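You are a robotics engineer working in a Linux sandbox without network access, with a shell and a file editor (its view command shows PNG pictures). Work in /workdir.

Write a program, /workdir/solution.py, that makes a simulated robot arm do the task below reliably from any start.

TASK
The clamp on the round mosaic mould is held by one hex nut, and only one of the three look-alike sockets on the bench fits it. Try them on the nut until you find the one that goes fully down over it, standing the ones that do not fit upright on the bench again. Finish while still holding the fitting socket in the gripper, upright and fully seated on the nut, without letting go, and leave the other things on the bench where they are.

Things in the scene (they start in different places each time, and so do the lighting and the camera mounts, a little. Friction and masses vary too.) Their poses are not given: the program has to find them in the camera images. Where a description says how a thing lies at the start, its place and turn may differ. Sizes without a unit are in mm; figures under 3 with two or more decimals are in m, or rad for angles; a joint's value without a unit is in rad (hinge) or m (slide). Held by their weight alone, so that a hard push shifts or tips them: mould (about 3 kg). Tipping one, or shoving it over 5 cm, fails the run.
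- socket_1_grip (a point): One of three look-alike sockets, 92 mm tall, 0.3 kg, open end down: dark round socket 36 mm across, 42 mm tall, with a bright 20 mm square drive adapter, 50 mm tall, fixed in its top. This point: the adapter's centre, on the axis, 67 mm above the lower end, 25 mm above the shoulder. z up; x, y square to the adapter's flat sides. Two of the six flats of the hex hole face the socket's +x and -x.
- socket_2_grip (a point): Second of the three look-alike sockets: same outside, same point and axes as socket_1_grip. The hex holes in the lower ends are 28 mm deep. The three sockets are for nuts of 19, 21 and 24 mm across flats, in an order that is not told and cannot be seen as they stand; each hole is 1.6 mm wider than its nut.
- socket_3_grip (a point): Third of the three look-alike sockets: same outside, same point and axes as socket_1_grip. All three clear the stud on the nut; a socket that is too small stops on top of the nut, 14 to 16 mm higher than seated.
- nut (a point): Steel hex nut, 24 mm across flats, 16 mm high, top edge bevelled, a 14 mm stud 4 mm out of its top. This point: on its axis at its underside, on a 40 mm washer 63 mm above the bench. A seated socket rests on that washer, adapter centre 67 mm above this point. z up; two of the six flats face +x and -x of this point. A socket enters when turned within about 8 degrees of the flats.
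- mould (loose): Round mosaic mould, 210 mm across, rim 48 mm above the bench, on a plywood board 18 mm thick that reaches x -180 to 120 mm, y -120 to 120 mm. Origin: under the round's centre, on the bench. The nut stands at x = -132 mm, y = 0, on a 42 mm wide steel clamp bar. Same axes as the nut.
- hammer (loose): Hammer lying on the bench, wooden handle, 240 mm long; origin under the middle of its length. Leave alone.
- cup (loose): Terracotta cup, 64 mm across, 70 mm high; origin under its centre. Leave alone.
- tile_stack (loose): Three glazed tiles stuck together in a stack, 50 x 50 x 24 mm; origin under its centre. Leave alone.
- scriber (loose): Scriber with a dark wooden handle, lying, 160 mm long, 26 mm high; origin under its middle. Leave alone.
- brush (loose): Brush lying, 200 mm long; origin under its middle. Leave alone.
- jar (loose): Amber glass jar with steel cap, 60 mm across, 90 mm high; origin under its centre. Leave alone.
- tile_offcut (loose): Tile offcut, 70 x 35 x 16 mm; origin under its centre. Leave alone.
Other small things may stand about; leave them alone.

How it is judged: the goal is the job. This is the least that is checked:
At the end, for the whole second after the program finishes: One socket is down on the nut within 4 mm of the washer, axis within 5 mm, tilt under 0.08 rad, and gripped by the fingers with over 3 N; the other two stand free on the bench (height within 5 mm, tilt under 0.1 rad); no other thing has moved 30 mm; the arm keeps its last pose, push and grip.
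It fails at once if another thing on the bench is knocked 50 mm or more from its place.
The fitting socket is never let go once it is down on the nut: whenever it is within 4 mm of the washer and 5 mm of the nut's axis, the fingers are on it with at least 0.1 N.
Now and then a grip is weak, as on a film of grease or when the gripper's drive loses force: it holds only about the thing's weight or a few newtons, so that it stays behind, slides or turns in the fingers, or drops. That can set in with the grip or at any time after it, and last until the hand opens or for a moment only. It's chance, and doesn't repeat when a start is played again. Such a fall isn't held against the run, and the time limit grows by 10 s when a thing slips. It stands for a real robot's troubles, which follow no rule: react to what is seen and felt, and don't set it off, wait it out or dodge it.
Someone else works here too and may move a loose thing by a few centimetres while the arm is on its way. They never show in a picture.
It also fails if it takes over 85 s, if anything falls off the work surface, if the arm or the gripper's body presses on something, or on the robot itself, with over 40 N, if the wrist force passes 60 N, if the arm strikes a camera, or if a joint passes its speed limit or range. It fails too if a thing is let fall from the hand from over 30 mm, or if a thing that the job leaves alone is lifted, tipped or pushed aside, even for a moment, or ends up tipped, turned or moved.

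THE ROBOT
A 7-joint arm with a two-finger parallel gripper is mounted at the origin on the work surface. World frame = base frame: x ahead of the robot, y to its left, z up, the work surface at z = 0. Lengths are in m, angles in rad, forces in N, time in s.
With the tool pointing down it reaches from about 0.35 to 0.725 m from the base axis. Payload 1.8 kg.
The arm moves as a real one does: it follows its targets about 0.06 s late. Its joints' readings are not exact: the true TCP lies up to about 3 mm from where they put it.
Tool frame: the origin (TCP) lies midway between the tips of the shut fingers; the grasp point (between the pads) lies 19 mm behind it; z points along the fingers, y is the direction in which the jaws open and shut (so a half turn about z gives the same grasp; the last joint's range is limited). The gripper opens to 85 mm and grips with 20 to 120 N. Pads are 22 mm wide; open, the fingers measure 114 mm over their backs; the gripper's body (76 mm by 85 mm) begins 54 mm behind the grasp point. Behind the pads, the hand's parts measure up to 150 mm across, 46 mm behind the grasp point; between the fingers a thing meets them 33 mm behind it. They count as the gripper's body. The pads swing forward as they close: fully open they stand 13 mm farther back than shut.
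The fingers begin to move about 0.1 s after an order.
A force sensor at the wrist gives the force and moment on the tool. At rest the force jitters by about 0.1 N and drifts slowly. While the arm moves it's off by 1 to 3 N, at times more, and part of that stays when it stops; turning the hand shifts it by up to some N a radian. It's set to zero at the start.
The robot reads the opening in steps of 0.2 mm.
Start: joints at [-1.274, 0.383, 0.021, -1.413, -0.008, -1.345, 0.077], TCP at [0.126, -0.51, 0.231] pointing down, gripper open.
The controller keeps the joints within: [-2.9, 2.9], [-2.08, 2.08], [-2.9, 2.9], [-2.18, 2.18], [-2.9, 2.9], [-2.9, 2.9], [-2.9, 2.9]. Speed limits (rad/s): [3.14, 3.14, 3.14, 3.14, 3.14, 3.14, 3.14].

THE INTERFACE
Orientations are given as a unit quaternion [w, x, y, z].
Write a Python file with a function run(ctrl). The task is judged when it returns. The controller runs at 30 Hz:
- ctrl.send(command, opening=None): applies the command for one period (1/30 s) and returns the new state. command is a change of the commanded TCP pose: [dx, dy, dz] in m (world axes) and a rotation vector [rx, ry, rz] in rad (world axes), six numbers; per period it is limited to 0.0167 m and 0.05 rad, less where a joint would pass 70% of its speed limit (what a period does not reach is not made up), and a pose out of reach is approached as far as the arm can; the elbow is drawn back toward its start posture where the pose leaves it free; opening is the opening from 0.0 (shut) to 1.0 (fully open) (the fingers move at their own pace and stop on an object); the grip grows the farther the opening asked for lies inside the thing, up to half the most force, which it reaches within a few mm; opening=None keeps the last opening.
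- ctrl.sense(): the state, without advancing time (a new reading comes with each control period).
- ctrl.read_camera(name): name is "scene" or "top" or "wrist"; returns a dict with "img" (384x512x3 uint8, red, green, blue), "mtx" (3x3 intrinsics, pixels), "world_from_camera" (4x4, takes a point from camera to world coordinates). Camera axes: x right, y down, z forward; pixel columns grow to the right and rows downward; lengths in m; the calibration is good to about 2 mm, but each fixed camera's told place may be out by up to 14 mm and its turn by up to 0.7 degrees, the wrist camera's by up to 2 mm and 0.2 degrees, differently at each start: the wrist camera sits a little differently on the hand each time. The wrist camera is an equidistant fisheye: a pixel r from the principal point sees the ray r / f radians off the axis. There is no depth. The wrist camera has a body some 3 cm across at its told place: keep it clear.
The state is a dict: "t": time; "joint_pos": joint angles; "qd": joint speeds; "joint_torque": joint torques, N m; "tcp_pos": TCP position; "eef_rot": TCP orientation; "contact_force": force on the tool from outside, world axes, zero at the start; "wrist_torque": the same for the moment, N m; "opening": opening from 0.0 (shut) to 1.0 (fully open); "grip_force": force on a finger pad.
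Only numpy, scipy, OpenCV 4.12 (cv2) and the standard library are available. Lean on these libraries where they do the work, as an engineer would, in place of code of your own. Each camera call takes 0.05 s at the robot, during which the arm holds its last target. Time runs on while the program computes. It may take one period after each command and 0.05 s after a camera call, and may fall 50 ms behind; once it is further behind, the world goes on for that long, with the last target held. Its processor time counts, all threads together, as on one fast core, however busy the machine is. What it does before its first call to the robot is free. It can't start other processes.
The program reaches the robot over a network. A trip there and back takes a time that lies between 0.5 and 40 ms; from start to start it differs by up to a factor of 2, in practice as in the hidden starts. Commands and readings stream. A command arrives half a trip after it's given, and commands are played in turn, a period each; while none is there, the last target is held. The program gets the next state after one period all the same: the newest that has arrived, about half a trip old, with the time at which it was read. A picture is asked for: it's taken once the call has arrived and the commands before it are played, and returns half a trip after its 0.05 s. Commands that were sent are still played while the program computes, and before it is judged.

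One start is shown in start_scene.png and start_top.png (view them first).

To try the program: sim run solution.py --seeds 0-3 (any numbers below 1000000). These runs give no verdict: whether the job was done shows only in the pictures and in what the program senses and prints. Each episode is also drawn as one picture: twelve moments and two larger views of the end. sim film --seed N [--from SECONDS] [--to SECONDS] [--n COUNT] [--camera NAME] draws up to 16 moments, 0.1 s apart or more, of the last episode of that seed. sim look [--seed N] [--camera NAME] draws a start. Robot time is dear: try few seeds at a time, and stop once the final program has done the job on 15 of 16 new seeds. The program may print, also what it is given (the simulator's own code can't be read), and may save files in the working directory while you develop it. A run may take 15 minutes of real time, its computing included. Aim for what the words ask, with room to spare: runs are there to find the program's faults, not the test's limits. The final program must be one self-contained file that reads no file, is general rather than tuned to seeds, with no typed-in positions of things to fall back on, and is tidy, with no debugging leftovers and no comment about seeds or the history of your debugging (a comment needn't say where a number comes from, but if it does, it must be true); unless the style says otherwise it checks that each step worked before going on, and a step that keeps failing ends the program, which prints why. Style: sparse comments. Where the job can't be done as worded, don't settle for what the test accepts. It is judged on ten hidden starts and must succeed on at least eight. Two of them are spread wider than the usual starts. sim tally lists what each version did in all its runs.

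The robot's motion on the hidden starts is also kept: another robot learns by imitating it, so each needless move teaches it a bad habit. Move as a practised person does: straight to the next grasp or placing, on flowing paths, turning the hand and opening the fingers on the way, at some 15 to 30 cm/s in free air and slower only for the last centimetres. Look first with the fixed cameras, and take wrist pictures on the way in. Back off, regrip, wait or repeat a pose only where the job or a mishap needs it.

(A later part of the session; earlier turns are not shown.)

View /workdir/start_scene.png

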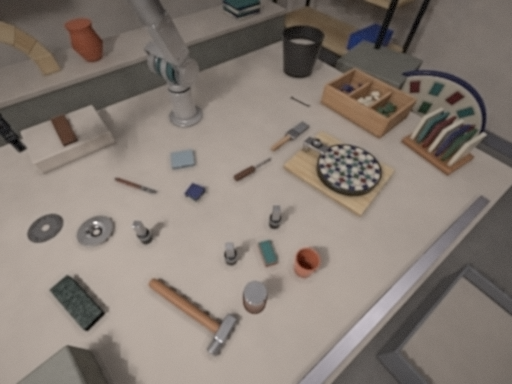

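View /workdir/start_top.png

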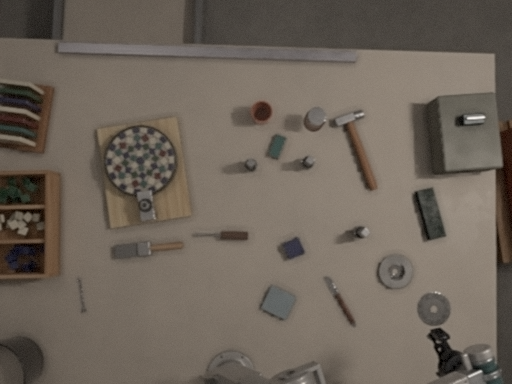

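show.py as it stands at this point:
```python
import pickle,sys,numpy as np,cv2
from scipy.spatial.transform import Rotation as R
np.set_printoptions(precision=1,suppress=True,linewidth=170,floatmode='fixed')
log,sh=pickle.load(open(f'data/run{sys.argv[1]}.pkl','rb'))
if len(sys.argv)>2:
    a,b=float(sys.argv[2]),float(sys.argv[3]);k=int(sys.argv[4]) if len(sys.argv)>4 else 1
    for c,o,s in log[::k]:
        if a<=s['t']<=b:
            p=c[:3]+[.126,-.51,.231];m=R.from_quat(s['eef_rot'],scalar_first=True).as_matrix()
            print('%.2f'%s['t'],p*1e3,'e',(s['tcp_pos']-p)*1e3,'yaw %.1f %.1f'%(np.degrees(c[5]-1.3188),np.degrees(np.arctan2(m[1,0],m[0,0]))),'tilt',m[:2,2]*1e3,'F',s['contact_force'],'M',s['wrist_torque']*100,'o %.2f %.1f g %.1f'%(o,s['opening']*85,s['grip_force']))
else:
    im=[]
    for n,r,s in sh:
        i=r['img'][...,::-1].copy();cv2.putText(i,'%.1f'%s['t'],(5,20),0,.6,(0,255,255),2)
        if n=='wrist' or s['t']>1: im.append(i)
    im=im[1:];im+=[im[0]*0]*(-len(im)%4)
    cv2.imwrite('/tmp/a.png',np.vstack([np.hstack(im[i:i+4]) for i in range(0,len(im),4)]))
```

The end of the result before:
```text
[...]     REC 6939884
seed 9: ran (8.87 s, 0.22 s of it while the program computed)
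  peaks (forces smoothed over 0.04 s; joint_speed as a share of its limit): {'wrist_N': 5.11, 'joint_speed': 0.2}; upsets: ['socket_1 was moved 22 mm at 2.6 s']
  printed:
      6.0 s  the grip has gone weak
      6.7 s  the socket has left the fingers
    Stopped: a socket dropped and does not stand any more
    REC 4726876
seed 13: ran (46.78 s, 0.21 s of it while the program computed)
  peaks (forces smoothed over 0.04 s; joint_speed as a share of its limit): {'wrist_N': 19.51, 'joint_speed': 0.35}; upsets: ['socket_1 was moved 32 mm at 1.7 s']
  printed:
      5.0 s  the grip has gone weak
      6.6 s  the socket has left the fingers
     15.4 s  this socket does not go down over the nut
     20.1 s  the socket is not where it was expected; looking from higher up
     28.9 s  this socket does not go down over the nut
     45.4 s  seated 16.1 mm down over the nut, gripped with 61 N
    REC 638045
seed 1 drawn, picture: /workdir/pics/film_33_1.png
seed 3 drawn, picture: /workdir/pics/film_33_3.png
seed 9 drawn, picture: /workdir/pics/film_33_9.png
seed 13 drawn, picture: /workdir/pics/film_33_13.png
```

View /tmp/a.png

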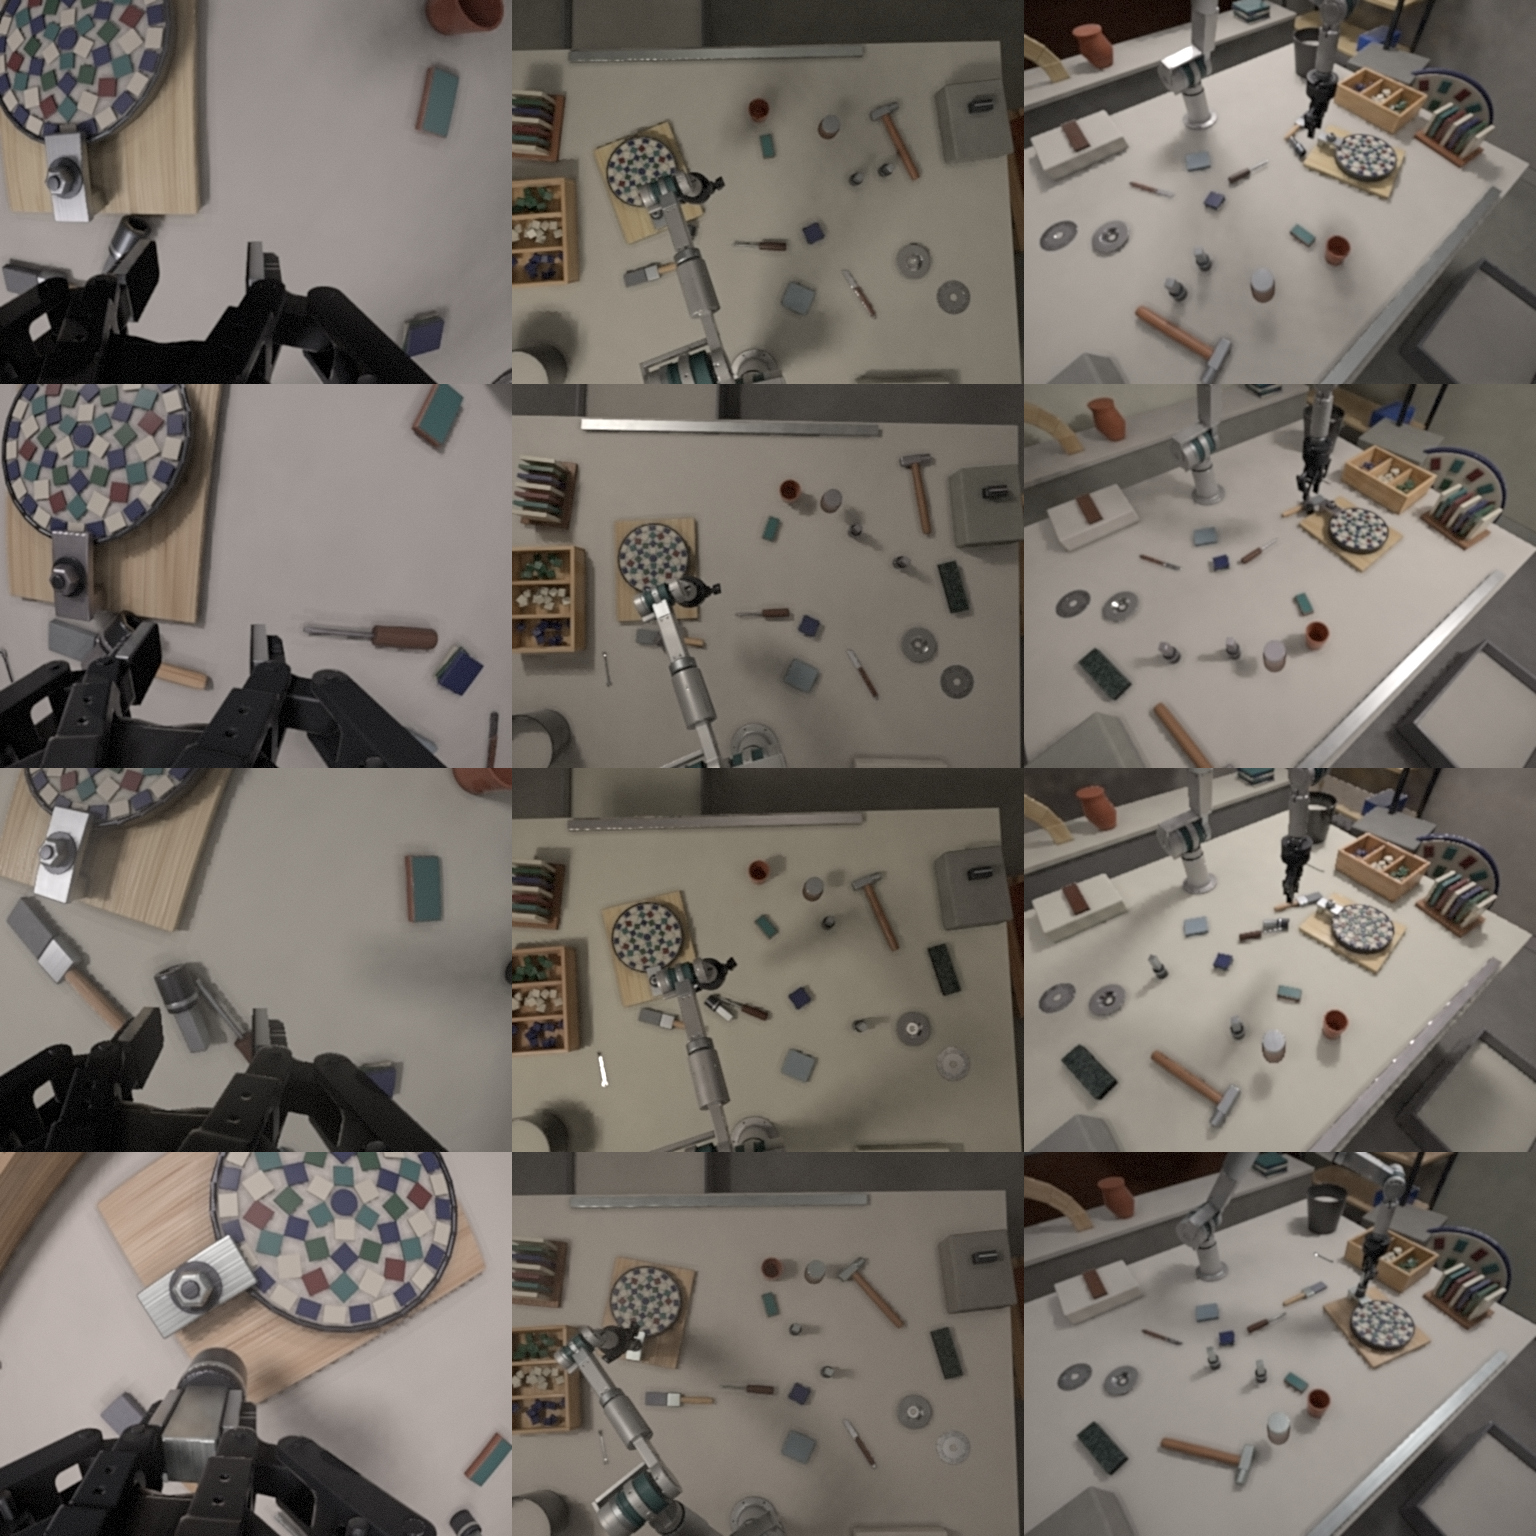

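```bash
cd /workdir; python show.py 13 4.7 7.5 3; echo; python show.py 13 37 46 6; python show.py 13
```

View /tmp/a.png

```text
4.70 [ 568.2 -141.2   48.6] e [-0.9  0.2 -1.4] yaw -20.4 -20.9 tilt [ 0.3 -0.8] F [ 0.6 -1.4  2.0] M [3.5 2.1 1.8] o 0.10 19.3 g 62.1
4.80 [ 568.2 -141.2   56.4] e [-2.0  1.1 -8.8] yaw -20.4 -21.1 tilt [-4.4  3.6] F [ 0.4 -1.4 -3.9] M [-1.1 -2.4  3.5] o 0.10 19.3 g 61.4
4.90 [ 568.2 -141.2   72.9] e [ -5.0   2.7 -15.9] yaw -20.4 -21.1 tilt [-15.9   7.5] F [-0.5 -1.1 -5.2] M [ 6.2 15.9  3.0] o 0.10 19.3 g 61.4
5.00 [ 568.2 -141.2   96.1] e [ -2.4   1.7 -18.5] yaw -20.4 -20.9 tilt [-9.2  3.8] F [-0.0 -1.4 -3.6] M [-1.1 -1.0  3.5] o 0.10 19.3 g 61.3
5.10 [ 568.1 -140.4  118.6] e [ -1.2   0.6 -15.9] yaw -20.3 -20.9 tilt [-5.6  2.4] F [ 0.5 -2.2 -2.2] M [1.7 0.2 2.4] o 0.10 19.7 g 21.6
5.20 [ 568.0 -139.7  132.6] e [ -0.6   0.3 -10.4] yaw -20.2 -20.8 tilt [-3.2  1.8] F [ 1.2 -0.6 -1.8] M [-0.3 -1.1  2.5] o 0.10 19.3 g 65.1
5.30 [ 568.0 -139.5  138.2] e [-0.6  1.0 -5.3] yaw -20.1 -20.7 tilt [-3.2  2.5] F [ 0.9 -0.6 -2.5] M [3.2 0.1 3.6] o 0.10 19.3 g 65.1
5.40 [ 567.9 -139.6  138.2] e [-0.4  1.6 -2.0] yaw -20.2 -20.6 tilt [-2.6  1.4] F [ 0.5 -1.6 -2.6] M [-0.5 -1.9  2.9] o 0.10 19.3 g 65.1
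5.50 [ 567.7 -140.2  138.2] e [-0.5  2.9 -1.9] yaw -20.3 -20.7 tilt [-3.4  3.0] F [ 0.6 -1.1 -3.1] M [4.6 1.8 3.4] o 0.10 19.3 g 65.1
5.60 [ 567.5 -140.8  138.2] e [-0.2  3.0 -1.1] yaw -20.4 -20.7 tilt [-2.5  1.1] F [ 0.8 -1.3 -3.0] M [-0.2 -1.6  4.0] o 0.10 19.3 g 65.1
5.70 [ 567.5 -140.9  138.0] e [-0.2  2.3 -0.3] yaw -20.4 -20.8 tilt [-1.4  1.2] F [ 0.8 -1.1 -3.4] M [ 2.0 -0.6  2.2] o 0.10 19.3 g 65.1
5.80 [ 567.5 -140.9  136.6] e [-0.8  0.6  1.2] yaw -20.4 -20.9 tilt [-1.7 -0.3] F [ 0.6 -1.1 -2.9] M [-1.3  0.8  2.2] o 0.10 19.3 g 65.1
5.90 [ 567.5 -140.9  133.5] e [-1.0 -0.4  4.3] yaw -20.4 -21.1 tilt [-1.1 -0.3] F [-0.4 -0.9 -2.4] M [2.2 8.3 2.3] o 0.10 19.3 g 65.1
6.00 [ 567.5 -140.9  128.5] e [ 2.1 -2.0  8.3] yaw -20.4 -21.1 tilt [ 9.7 -3.5] F [ 1.0 -0.9 -1.6] M [-0.5  0.5  2.9] o 0.10 19.3 g 23.0
6.10 [ 567.5 -140.9  121.8] e [ 1.9 -1.6  7.9] yaw -20.4 -21.2 tilt [ 9.3 -1.1] F [ 1.0 -0.9 -2.6] M [3.1 2.1 1.8] o 0.27 19.3 g 23.0
6.20 [ 567.5 -140.9  114.1] e [-0.1 -1.5  7.3] yaw -20.4 -21.0 tilt [ 1.8 -2.5] F [ 0.4 -0.8  0.9] M [3.2 2.9 1.7] o 0.27 22.9 g 0.0
6.30 [ 567.5 -140.9  106.3] e [ 0.9 -1.1  6.7] yaw -20.4 -21.1 tilt [ 4.6 -1.5] F [ 0.9 -0.7  0.0] M [1.9 0.4 4.5] o 0.27 22.9 g 0.0
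6.40 [ 567.5 -140.9   98.6] e [ 1.0 -0.6  5.7] yaw -20.4 -21.2 tilt [5.4 1.8] F [ 1.9 -0.4  0.3] M [ 9.4 -1.3  2.8] o 0.27 22.9 g 0.0
6.50 [ 567.5 -140.9   91.9] e [0.1 1.2 4.3] yaw -20.4 -21.0 tilt [0.5 0.5] F [ 0.9 -1.1 -0.4] M [ 1.1 -0.6  2.9] o 0.10 22.9 g 0.0
6.60 [ 567.5 -140.9   86.9] e [0.7 1.2 4.9] yaw -20.4 -21.0 tilt [ 0.5 -5.5] F [ 0.2 -1.6  6.7] M [-1.7 15.4  1.4] o 0.10 15.8 g 3.1
6.70 [ 567.5 -140.9   84.4] e [3.0 0.0 7.2] yaw -20.4 -20.5 tilt [ 8.3 -7.8] F [-0.0 -0.7 18.5] M [32.0 13.7  2.8] o 0.50 8.6 g 9.3
6.80 [ 567.5 -140.9   86.7] e [ 3.5 -0.4  4.7] yaw -20.4 -20.5 tilt [10.4 -8.7] F [ 0.1 -0.7 18.7] M [31.7  9.6  2.0] o 0.50 15.6 g 9.3
6.90 [ 567.5 -140.9   96.8] e [-0.6 -3.3 -5.2] yaw -20.4 -20.3 tilt [ -2.1 -14.7] F [-0.0 -2.9  4.5] M [-11.8   4.7   3.1] o 0.50 30.4 g 2.2
7.00 [ 567.5 -140.9  114.2] e [ -5.4  -0.4 -16.7] yaw -20.4 -21.3 tilt [-16.2   0.0] F [ 1.2 -3.5 -2.1] M [-9.3  1.0  4.0] o 0.50 42.4 g 0.0
7.10 [ 567.5 -140.9  135.8] e [ -2.3   2.2 -18.5] yaw -20.4 -21.2 tilt [-8.8  1.7] F [ 0.4 -1.6 -1.5] M [-1.0 -0.2  2.1] o 0.50 42.6 g 0.0
7.20 [ 567.5 -140.9  157.3] e [ -2.1   1.3 -17.7] yaw -20.4 -21.2 tilt [-8.6 -0.5] F [ 0.4 -1.4  0.6] M [-3.4 -0.2  3.5] o 0.50 42.6 g 0.0
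7.30 [ 567.5 -140.9  174.8] e [ -1.6   1.0 -14.7] yaw -20.4 -21.3 tilt [-6.7  0.7] F [ 0.5 -0.8  0.6] M [ 2.6 -0.4  3.1] o 0.50 42.6 g 0.0
7.40 [ 567.5 -140.9  185.5] e [ -1.4   0.8 -10.4] yaw -20.4 -21.3 tilt [-6.1  0.1] F [ 0.7 -1.4  1.3] M [ 0.7 -1.2 -0.1] o 0.50 42.6 g 0.0
7.50 [ 567.5 -140.9  189.6] e [-1.1  1.1 -5.8] yaw -20.4 -21.1 tilt [-5.3  0.4] F [ 0.7 -1.2  1.1] M [ 0.6 -0.1  3.0] o 0.50 42.6 g 0.0

37.13 [ 489.8 -111.9  162.0] e [ -0.2 -13.3   0.5] yaw -22.0 -25.3 tilt [0.7 3.7] F [ 0.9 -1.4 -4.4] M [ 1.3 -1.1  2.6] o 0.10 19.3 g 60.9
37.33 [491.7 -56.6 162.0] e [ -0.3 -12.7   0.6] yaw -12.2 -15.3 tilt [0.4 3.6] F [-0.2 -1.8 -3.3] M [ 0.0 -0.7  6.5] o 0.10 19.3 g 60.9
37.53 [493.7  -1.3 162.0] e [ -0.6 -12.6   0.7] yaw -2.3 -5.3 tilt [0.1 3.5] F [ 1.5 -1.1 -3.0] M [ 0.1 -0.2  4.4] o 0.10 19.3 g 60.9
37.73 [495.6  54.0 162.0] e [ -1.2 -12.7   0.8] yaw 7.6 4.6 tilt [2.4 3.2] F [ 1.6 -1.6 -4.3] M [ 2.0 -8.6  5.7] o 0.10 19.3 g 60.9
37.93 [497.5 109.3 162.0] e [ -4.9 -13.3   1.0] yaw 17.5 14.6 tilt [-4.0  0.9] F [ 0.8 -1.5 -3.2] M [ 0.7 -1.8  5.3] o 0.10 19.3 g 60.9
38.13 [499.5 164.5 162.0] e [ -5.1 -13.7   1.1] yaw 27.3 24.5 tilt [-4.0  0.5] F [ 1.6 -1.8 -4.2] M [-1.2 -0.9  7.5] o 0.10 19.3 g 60.9
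38.33 [501.4 219.3 162.0] e [ -5.0 -15.3   1.0] yaw 37.1 34.3 tilt [-4.1 -1.6] F [ 2.6 -1.9 -3.3] M [3.3 1.4 7.9] o 0.10 19.3 g 60.9
38.53 [503.0 264.4 162.0] e [ -3.2 -11.5   0.9] yaw 45.2 43.0 tilt [-0.1  0.5] F [ 2.4 -0.9 -3.7] M [10.4 -7.7  8.6] o 0.10 19.3 g 60.9
38.79 [503.8 288.9 162.0] e [-5.3  3.8  0.5] yaw 49.5 49.0 tilt [-6.1  9.7] F [ 1.6  0.4 -4.0] M [28.3 11.5  9.0] o 0.10 19.3 g 60.9
38.99 [506.1 302.4 161.1] e [  3.4 -13.5   1.4] yaw 50.6 49.6 tilt [  6.5 -15.0] F [ 3.4 -4.4 -3.0] M [-36.3  -7.3  10.3] o 0.10 19.3 g 60.8
39.19 [510.4 318.0 155.3] e [-2.8 -2.8  2.4] yaw 50.6 50.3 tilt [-0.5 -1.7] F [ 2.9 -1.8 -3.2] M [-8.8 -5.4 10.5] o 0.10 19.3 g 60.9
39.39 [514.4 332.6 145.2] e [-3.9  2.0  3.0] yaw 50.6 50.5 tilt [-2.4  5.6] F [ 2.0 -0.7 -3.7] M [2.8 2.9 9.7] o 0.10 19.3 g 60.9
39.59 [515.4 336.2 136.7] e [-0.5  1.3  2.0] yaw 50.6 50.1 tilt [ 0.5 -0.1] F [ 2.3 -1.5 -4.2] M [0.4 0.6 7.9] o 0.10 19.3 g 60.9
39.79 [515.4 336.2 131.1] e [ 3.4 -1.5  3.7] yaw 50.6 49.7 tilt [ 6.8 -0.3] F [ 2.6 -1.3 -3.0] M [ 2.3 -2.8  8.6] o 0.10 19.3 g 60.9
39.99 [515.4 336.2 127.0] e [ 2.7 -4.6  2.2] yaw 50.6 49.5 tilt [ 1.2 -3.8] F [ 2.4 -1.7 -3.6] M [-4.7 -1.5  7.4] o 0.10 19.3 g 60.9
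40.19 [515.4 336.2 125.3] e [-0.5  0.4  1.2] yaw 50.6 50.0 tilt [-1.4  0.1] F [ 2.2 -1.2 -3.3] M [-2.3 -2.9  9.1] o 0.10 19.3 g 60.9
40.39 [515.4 336.2 123.0] e [-2.0  4.5  2.3] yaw 50.6 50.2 tilt [2.7 0.5] F [ 1.8 -1.7  4.0] M [-23.9  16.7   8.4] o 0.10 19.3 g 61.8
40.59 [515.4 336.2 123.5] e [-2.1  4.2  1.7] yaw 50.6 50.1 tilt [2.3 4.2] F [ 1.7 -0.8  7.5] M [13.9 11.6 10.3] o 0.10 19.3 g 62.0
40.79 [515.4 336.2 124.4] e [-2.1  4.2  0.9] yaw 50.6 50.1 tilt [2.5 4.8] F [ 1.8 -1.2  5.5] M [12.6 10.0  9.6] o 0.10 19.3 g 62.0
40.99 [515.4 336.1 124.9] e [-1.8  4.2  0.4] yaw 47.1 48.9 tilt [3.0 5.5] F [ 2.6 -0.5  4.7] M [9.8 7.4 7.9] o 0.10 19.3 g 62.0
41.19 [515.5 336.1 125.0] e [-0.7  3.6  0.2] yaw 39.2 41.7 tilt [5.7 4.1] F [ 2.9 -1.0  2.9] M [ 17.6 -18.5   9.1] o 0.10 19.3 g 61.8
41.39 [515.5 336.1 124.9] e [-0.2  2.5 -0.0] yaw 31.4 33.8 tilt [6.2 1.6] F [ 2.7 -1.7  2.4] M [  5.5 -20.0   9.4] o 0.10 19.3 g 61.7
41.59 [515.5 336.0 124.5] e [-0.5  0.4 -1.2] yaw 23.5 25.9 tilt [ 3.8 -2.7] F [ 1.7 -2.9 -1.8] M [-19.2 -21.4   9.2] o 0.10 19.3 g 61.2
41.79 [515.5 336.0 123.8] e [-0.1 -0.1 -0.7] yaw 20.0 20.2 tilt [2.4 0.0] F [ 1.8 -2.1  1.3] M [-4.6 -4.2 10.2] o 0.10 19.3 g 61.5
41.99 [515.5 336.0 123.2] e [ 0.0 -0.1 -0.2] yaw 20.0 19.5 tilt [0.2 1.7] F [ 1.5 -1.7  1.2] M [-0.5 -3.4  7.6] o 0.10 19.3 g 61.5
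42.19 [516.7 336.0 122.7] e [-1.2 -0.0  0.3] yaw 20.0 19.5 tilt [-0.6 -0.2] F [ 1.9 -1.6  1.4] M [-4.1 -3.1  6.0] o 0.10 19.3 g 61.5
42.39 [518.5 337.2 122.5] e [-2.3 -1.0  0.4] yaw 20.0 19.4 tilt [-5.0 -2.5] F [-1.0 -3.4  4.3] M [-37.3  61.1   5.8] o 0.10 19.3 g 61.8
42.59 [516.3 339.1 122.7] e [-0.0 -2.7  0.0] yaw 20.0 19.3 tilt [-4.2 -4.5] F [-1.6 -4.3  3.6] M [-57.4  80.7   6.4] o 0.10 19.3 g 61.9
42.79 [513.5 338.4 123.0] e [ 2.7 -1.7 -0.5] yaw 20.0 19.4 tilt [ 0.3 -6.7] F [-1.8 -4.6  5.6] M [-84.2  86.0   4.1] o 0.10 19.3 g 62.1
42.99 [512.2 336.0 123.3] e [ 3.2  0.4 -0.6] yaw 20.0 19.5 tilt [ 5.3 -3.3] F [ 2.0 -2.8  2.3] M [-30.9  -5.2   6.9] o 0.10 19.3 g 61.8
43.19 [513.5 333.6 122.9] e [1.6 2.5 0.1] yaw 20.0 19.6 tilt [7.7 0.9] F [ 2.8 -2.7  1.6] M [-22.7 -22.4   6.4] o 0.10 19.3 g 61.6
43.39 [516.3 332.9 122.6] e [-1.3  2.6  0.4] yaw 20.0 19.5 tilt [2.9 6.0] F [ 4.2 -0.2  1.2] M [ 34.9 -71.5   7.8] o 0.10 19.3 g 61.5
43.59 [516.7 334.8 121.8] e [-1.6  0.6  1.5] yaw 20.0 19.4 tilt [-1.5  5.0] F [ 2.9 -0.7  0.7] M [ 26.5 -32.3   6.5] o 0.10 19.3 g 61.4
43.79 [515.5 336.0 121.4] e [-0.3 -0.2  1.6] yaw 20.0 19.4 tilt [1.0 0.2] F [ 2.6 -1.2  3.1] M [ 14.6 -24.1   6.8] o 0.10 19.3 g 61.5
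43.99 [515.5 336.0 121.6] e [-0.2 -0.1  1.2] yaw 20.3 19.5 tilt [ 1.2 -0.8] F [ 1.9 -1.8  5.0] M [ 4.0 -8.7  6.7] o 0.10 19.3 g 61.8
44.19 [515.5 336.0 122.0] e [-0.0  0.1  0.3] yaw 26.1 22.7 tilt [ 0.1 -3.1] F [ 2.4 -1.8  2.1] M [-13.8 -11.5   6.9] o 0.10 19.3 g 61.5
44.39 [515.5 336.1 121.6] e [ 0.2  0.1 -1.2] yaw 34.0 30.7 tilt [-3.5 -3.2] F [ 2.0 -2.1  1.8] M [-8.3 -9.5  9.7] o 0.10 19.3 g 61.4
44.59 [515.6 336.2 121.0] e [ 0.2  0.0 -3.1] yaw 41.9 39.0 tilt [-5.1 -3.7] F [ 3.2 -2.8 -1.9] M [ -4.8 -22.3   9.2] o 0.10 19.3 g 61.2
44.79 [515.5 336.2 116.6] e [-0.3 -0.0 -2.5] yaw 49.2 46.7 tilt [-6.9 -3.4] F [ 2.7 -2.0 -2.7] M [ -6.5 -21.7   8.0] o 0.10 19.3 g 60.9
44.99 [515.3 336.3 111.6] e [-0.3  0.4 -0.6] yaw 50.6 49.8 tilt [-4.4 -0.7] F [ 3.3 -1.6 -3.4] M [ -7.1 -19.6   8.9] o 0.10 19.3 g 60.9
45.19 [515.2 336.4 108.0] e [-0.2  0.2  1.5] yaw 50.6 49.9 tilt [-1.0  0.5] F [ 2.5 -2.0  0.2] M [-1.8 -1.9  9.3] o 0.10 19.3 g 61.3
```

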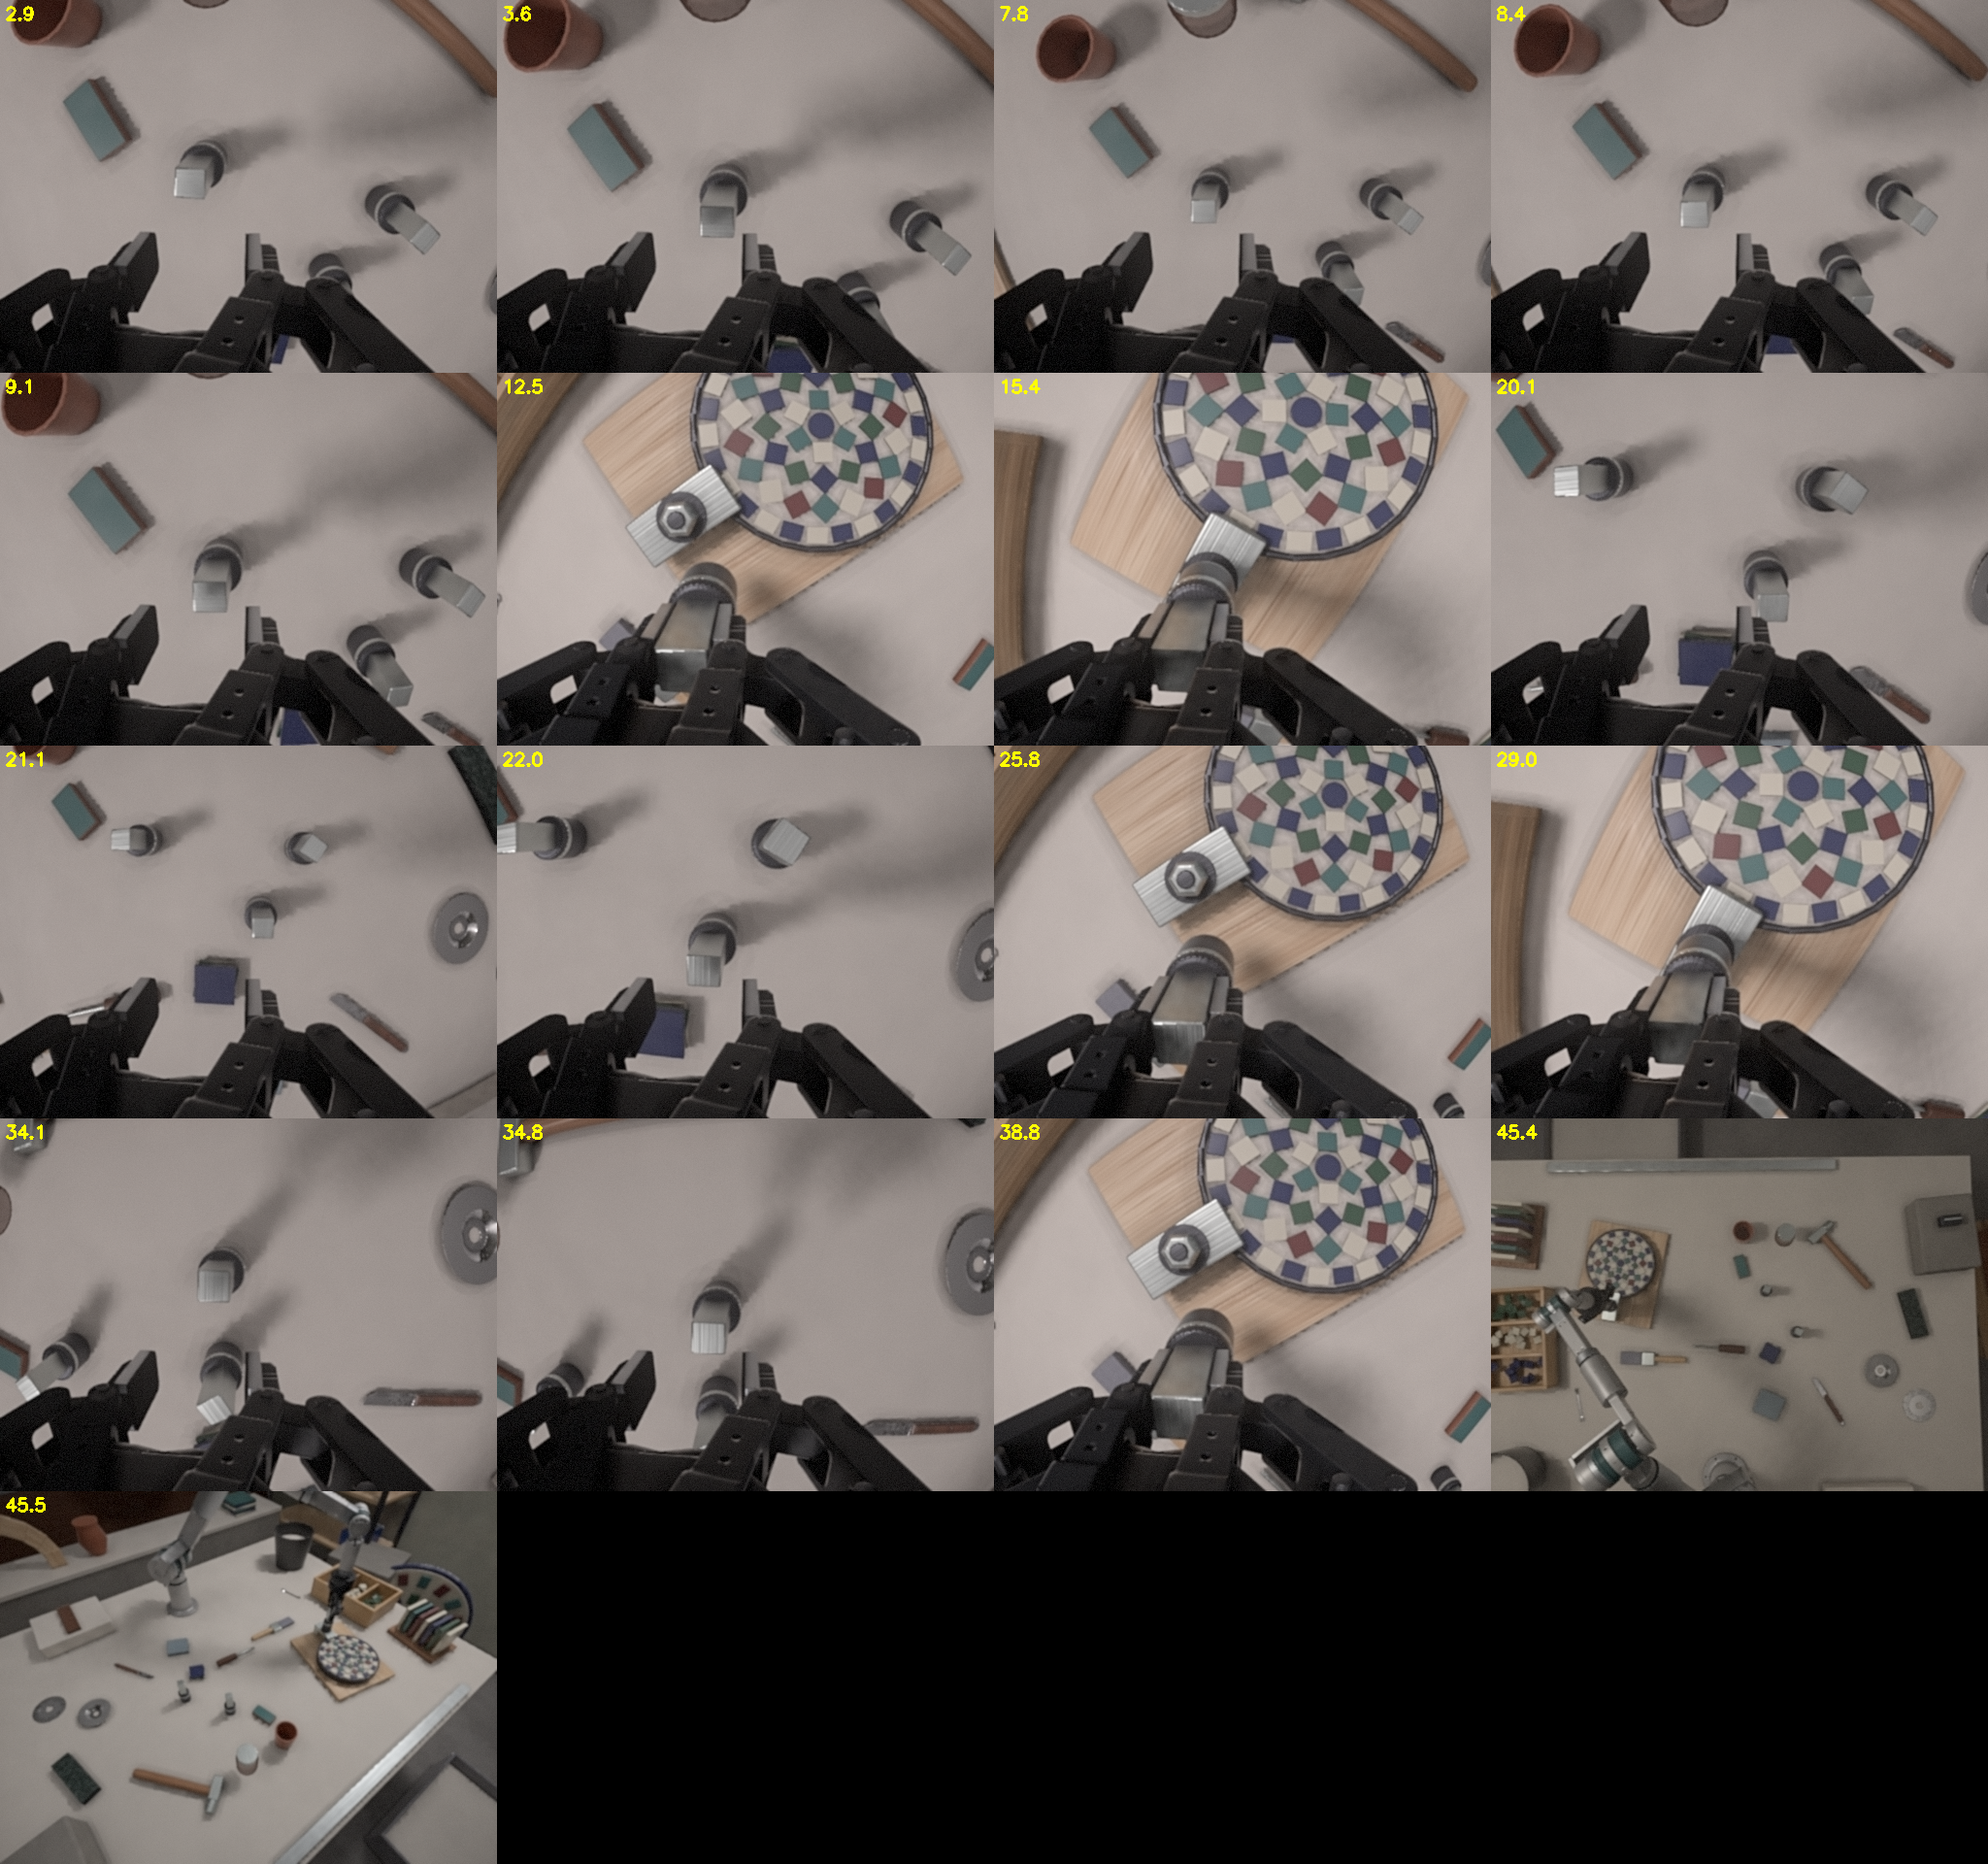

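```bash
cd /workdir; cat > id.py <<'E'
import pickle,numpy as np
from scipy.optimize import least_squares
h=1/240
def sim(U,x,y0=None):
    kp,kd,ki,fc,tau,ff,dl=x
    r=U[:,0].copy();y=r.copy();v=0*r;I=0*r;out=[]
    for k in range(U.shape[1]):
        rv=(U[:,k]-r)/tau;r=r+h*rv;e=r-y;I+=h*e
        v=v+h*(kp*e+kd*(ff*rv-v)+ki*I);v=v-np.clip(v,-h*fc,h*fc)*np.tanh(np.abs(v)/.002+.5);y=y+h*v;out.append(y)
    return np.array(out).T
if __name__=='__main__':
  for mode in ('tan','rad'):
    U=[];Y=[]
    for k in [6,7,9,10,11,12,13,109,120,125,135,136,140]:
        log,sh=pickle.load(open(f'data/run{k}.pkl','rb'))
        t=np.array([s['t'] for c,o,s in log]);C=np.array([c[:2]+[.126,-.51] for c,o,s in log]);P=np.array([s['tcp_pos'][:2] for c,o,s in log])
        f=(lambda p:np.arctan2(p[:,1],p[:,0])*.55) if mode=='tan' else (lambda p:np.hypot(*p.T))
        c,p=f(C),f(P)
        tt=np.c_[t[1:]-1/30+1e-4,t[1:]].ravel();cc=np.c_[c[:-1],c[1:]].ravel();o=np.argsort(tt,kind='stable')
        for n,w,s in sh[3:]:
            if s['opening']<.4 and s['tcp_pos'][2]>.15 and s['t']<t[-1]-1:
                g=s['t']-3+np.arange(1080)*h;U.append(np.interp(g,np.maximum.accumulate(tt),cc));Y.append(np.interp(g,t,p))
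    U=np.array(U);Y=np.array(Y)
    def res(x):
        y=sim(U,x);i=np.arange(480,1070,8)-x[6]/h;return (np.array([np.interp(i,np.arange(1080),a) for a in y])-Y[:,480:1070:8]).ravel()*1e3
    r=least_squares(res,[150,15,600,.3,.06,1,0.0],x_scale=[100,10,500,.3,.02,.5,.01],diff_step=1e-3,bounds=([10,1,0,0,.01,0,-.05],[5000,200,50000,10,.15,1.5,.05]),max_nfev=40)
    print(mode,r.x,r.fun.std(),np.roots([1,r.x[1],r.x[0],r.x[2]]),len(U));np.save(f'data/id_{mode}.npy',r.x)
E
python id.py
```

```text
tan [1.33654288e+02 6.83260404e+00 5.10862181e+02 4.96375309e-03
 1.00001410e-02 6.41405901e-01 4.81988867e-02] 2.0932476629160526 [-1.33198682+10.98976695j -1.33198682-10.98976695j
 -4.1686304  +0.j        ] 29
rad [3.00489884e+02 1.12556766e+01 7.42214290e+02 3.50244876e-01
 3.51438255e-02 1.09307973e+00 4.95362465e-02] 1.0366402858176718 [-4.29071282+16.0975396j -4.29071282-16.0975396j -2.674251   +0.j       ] 29
```

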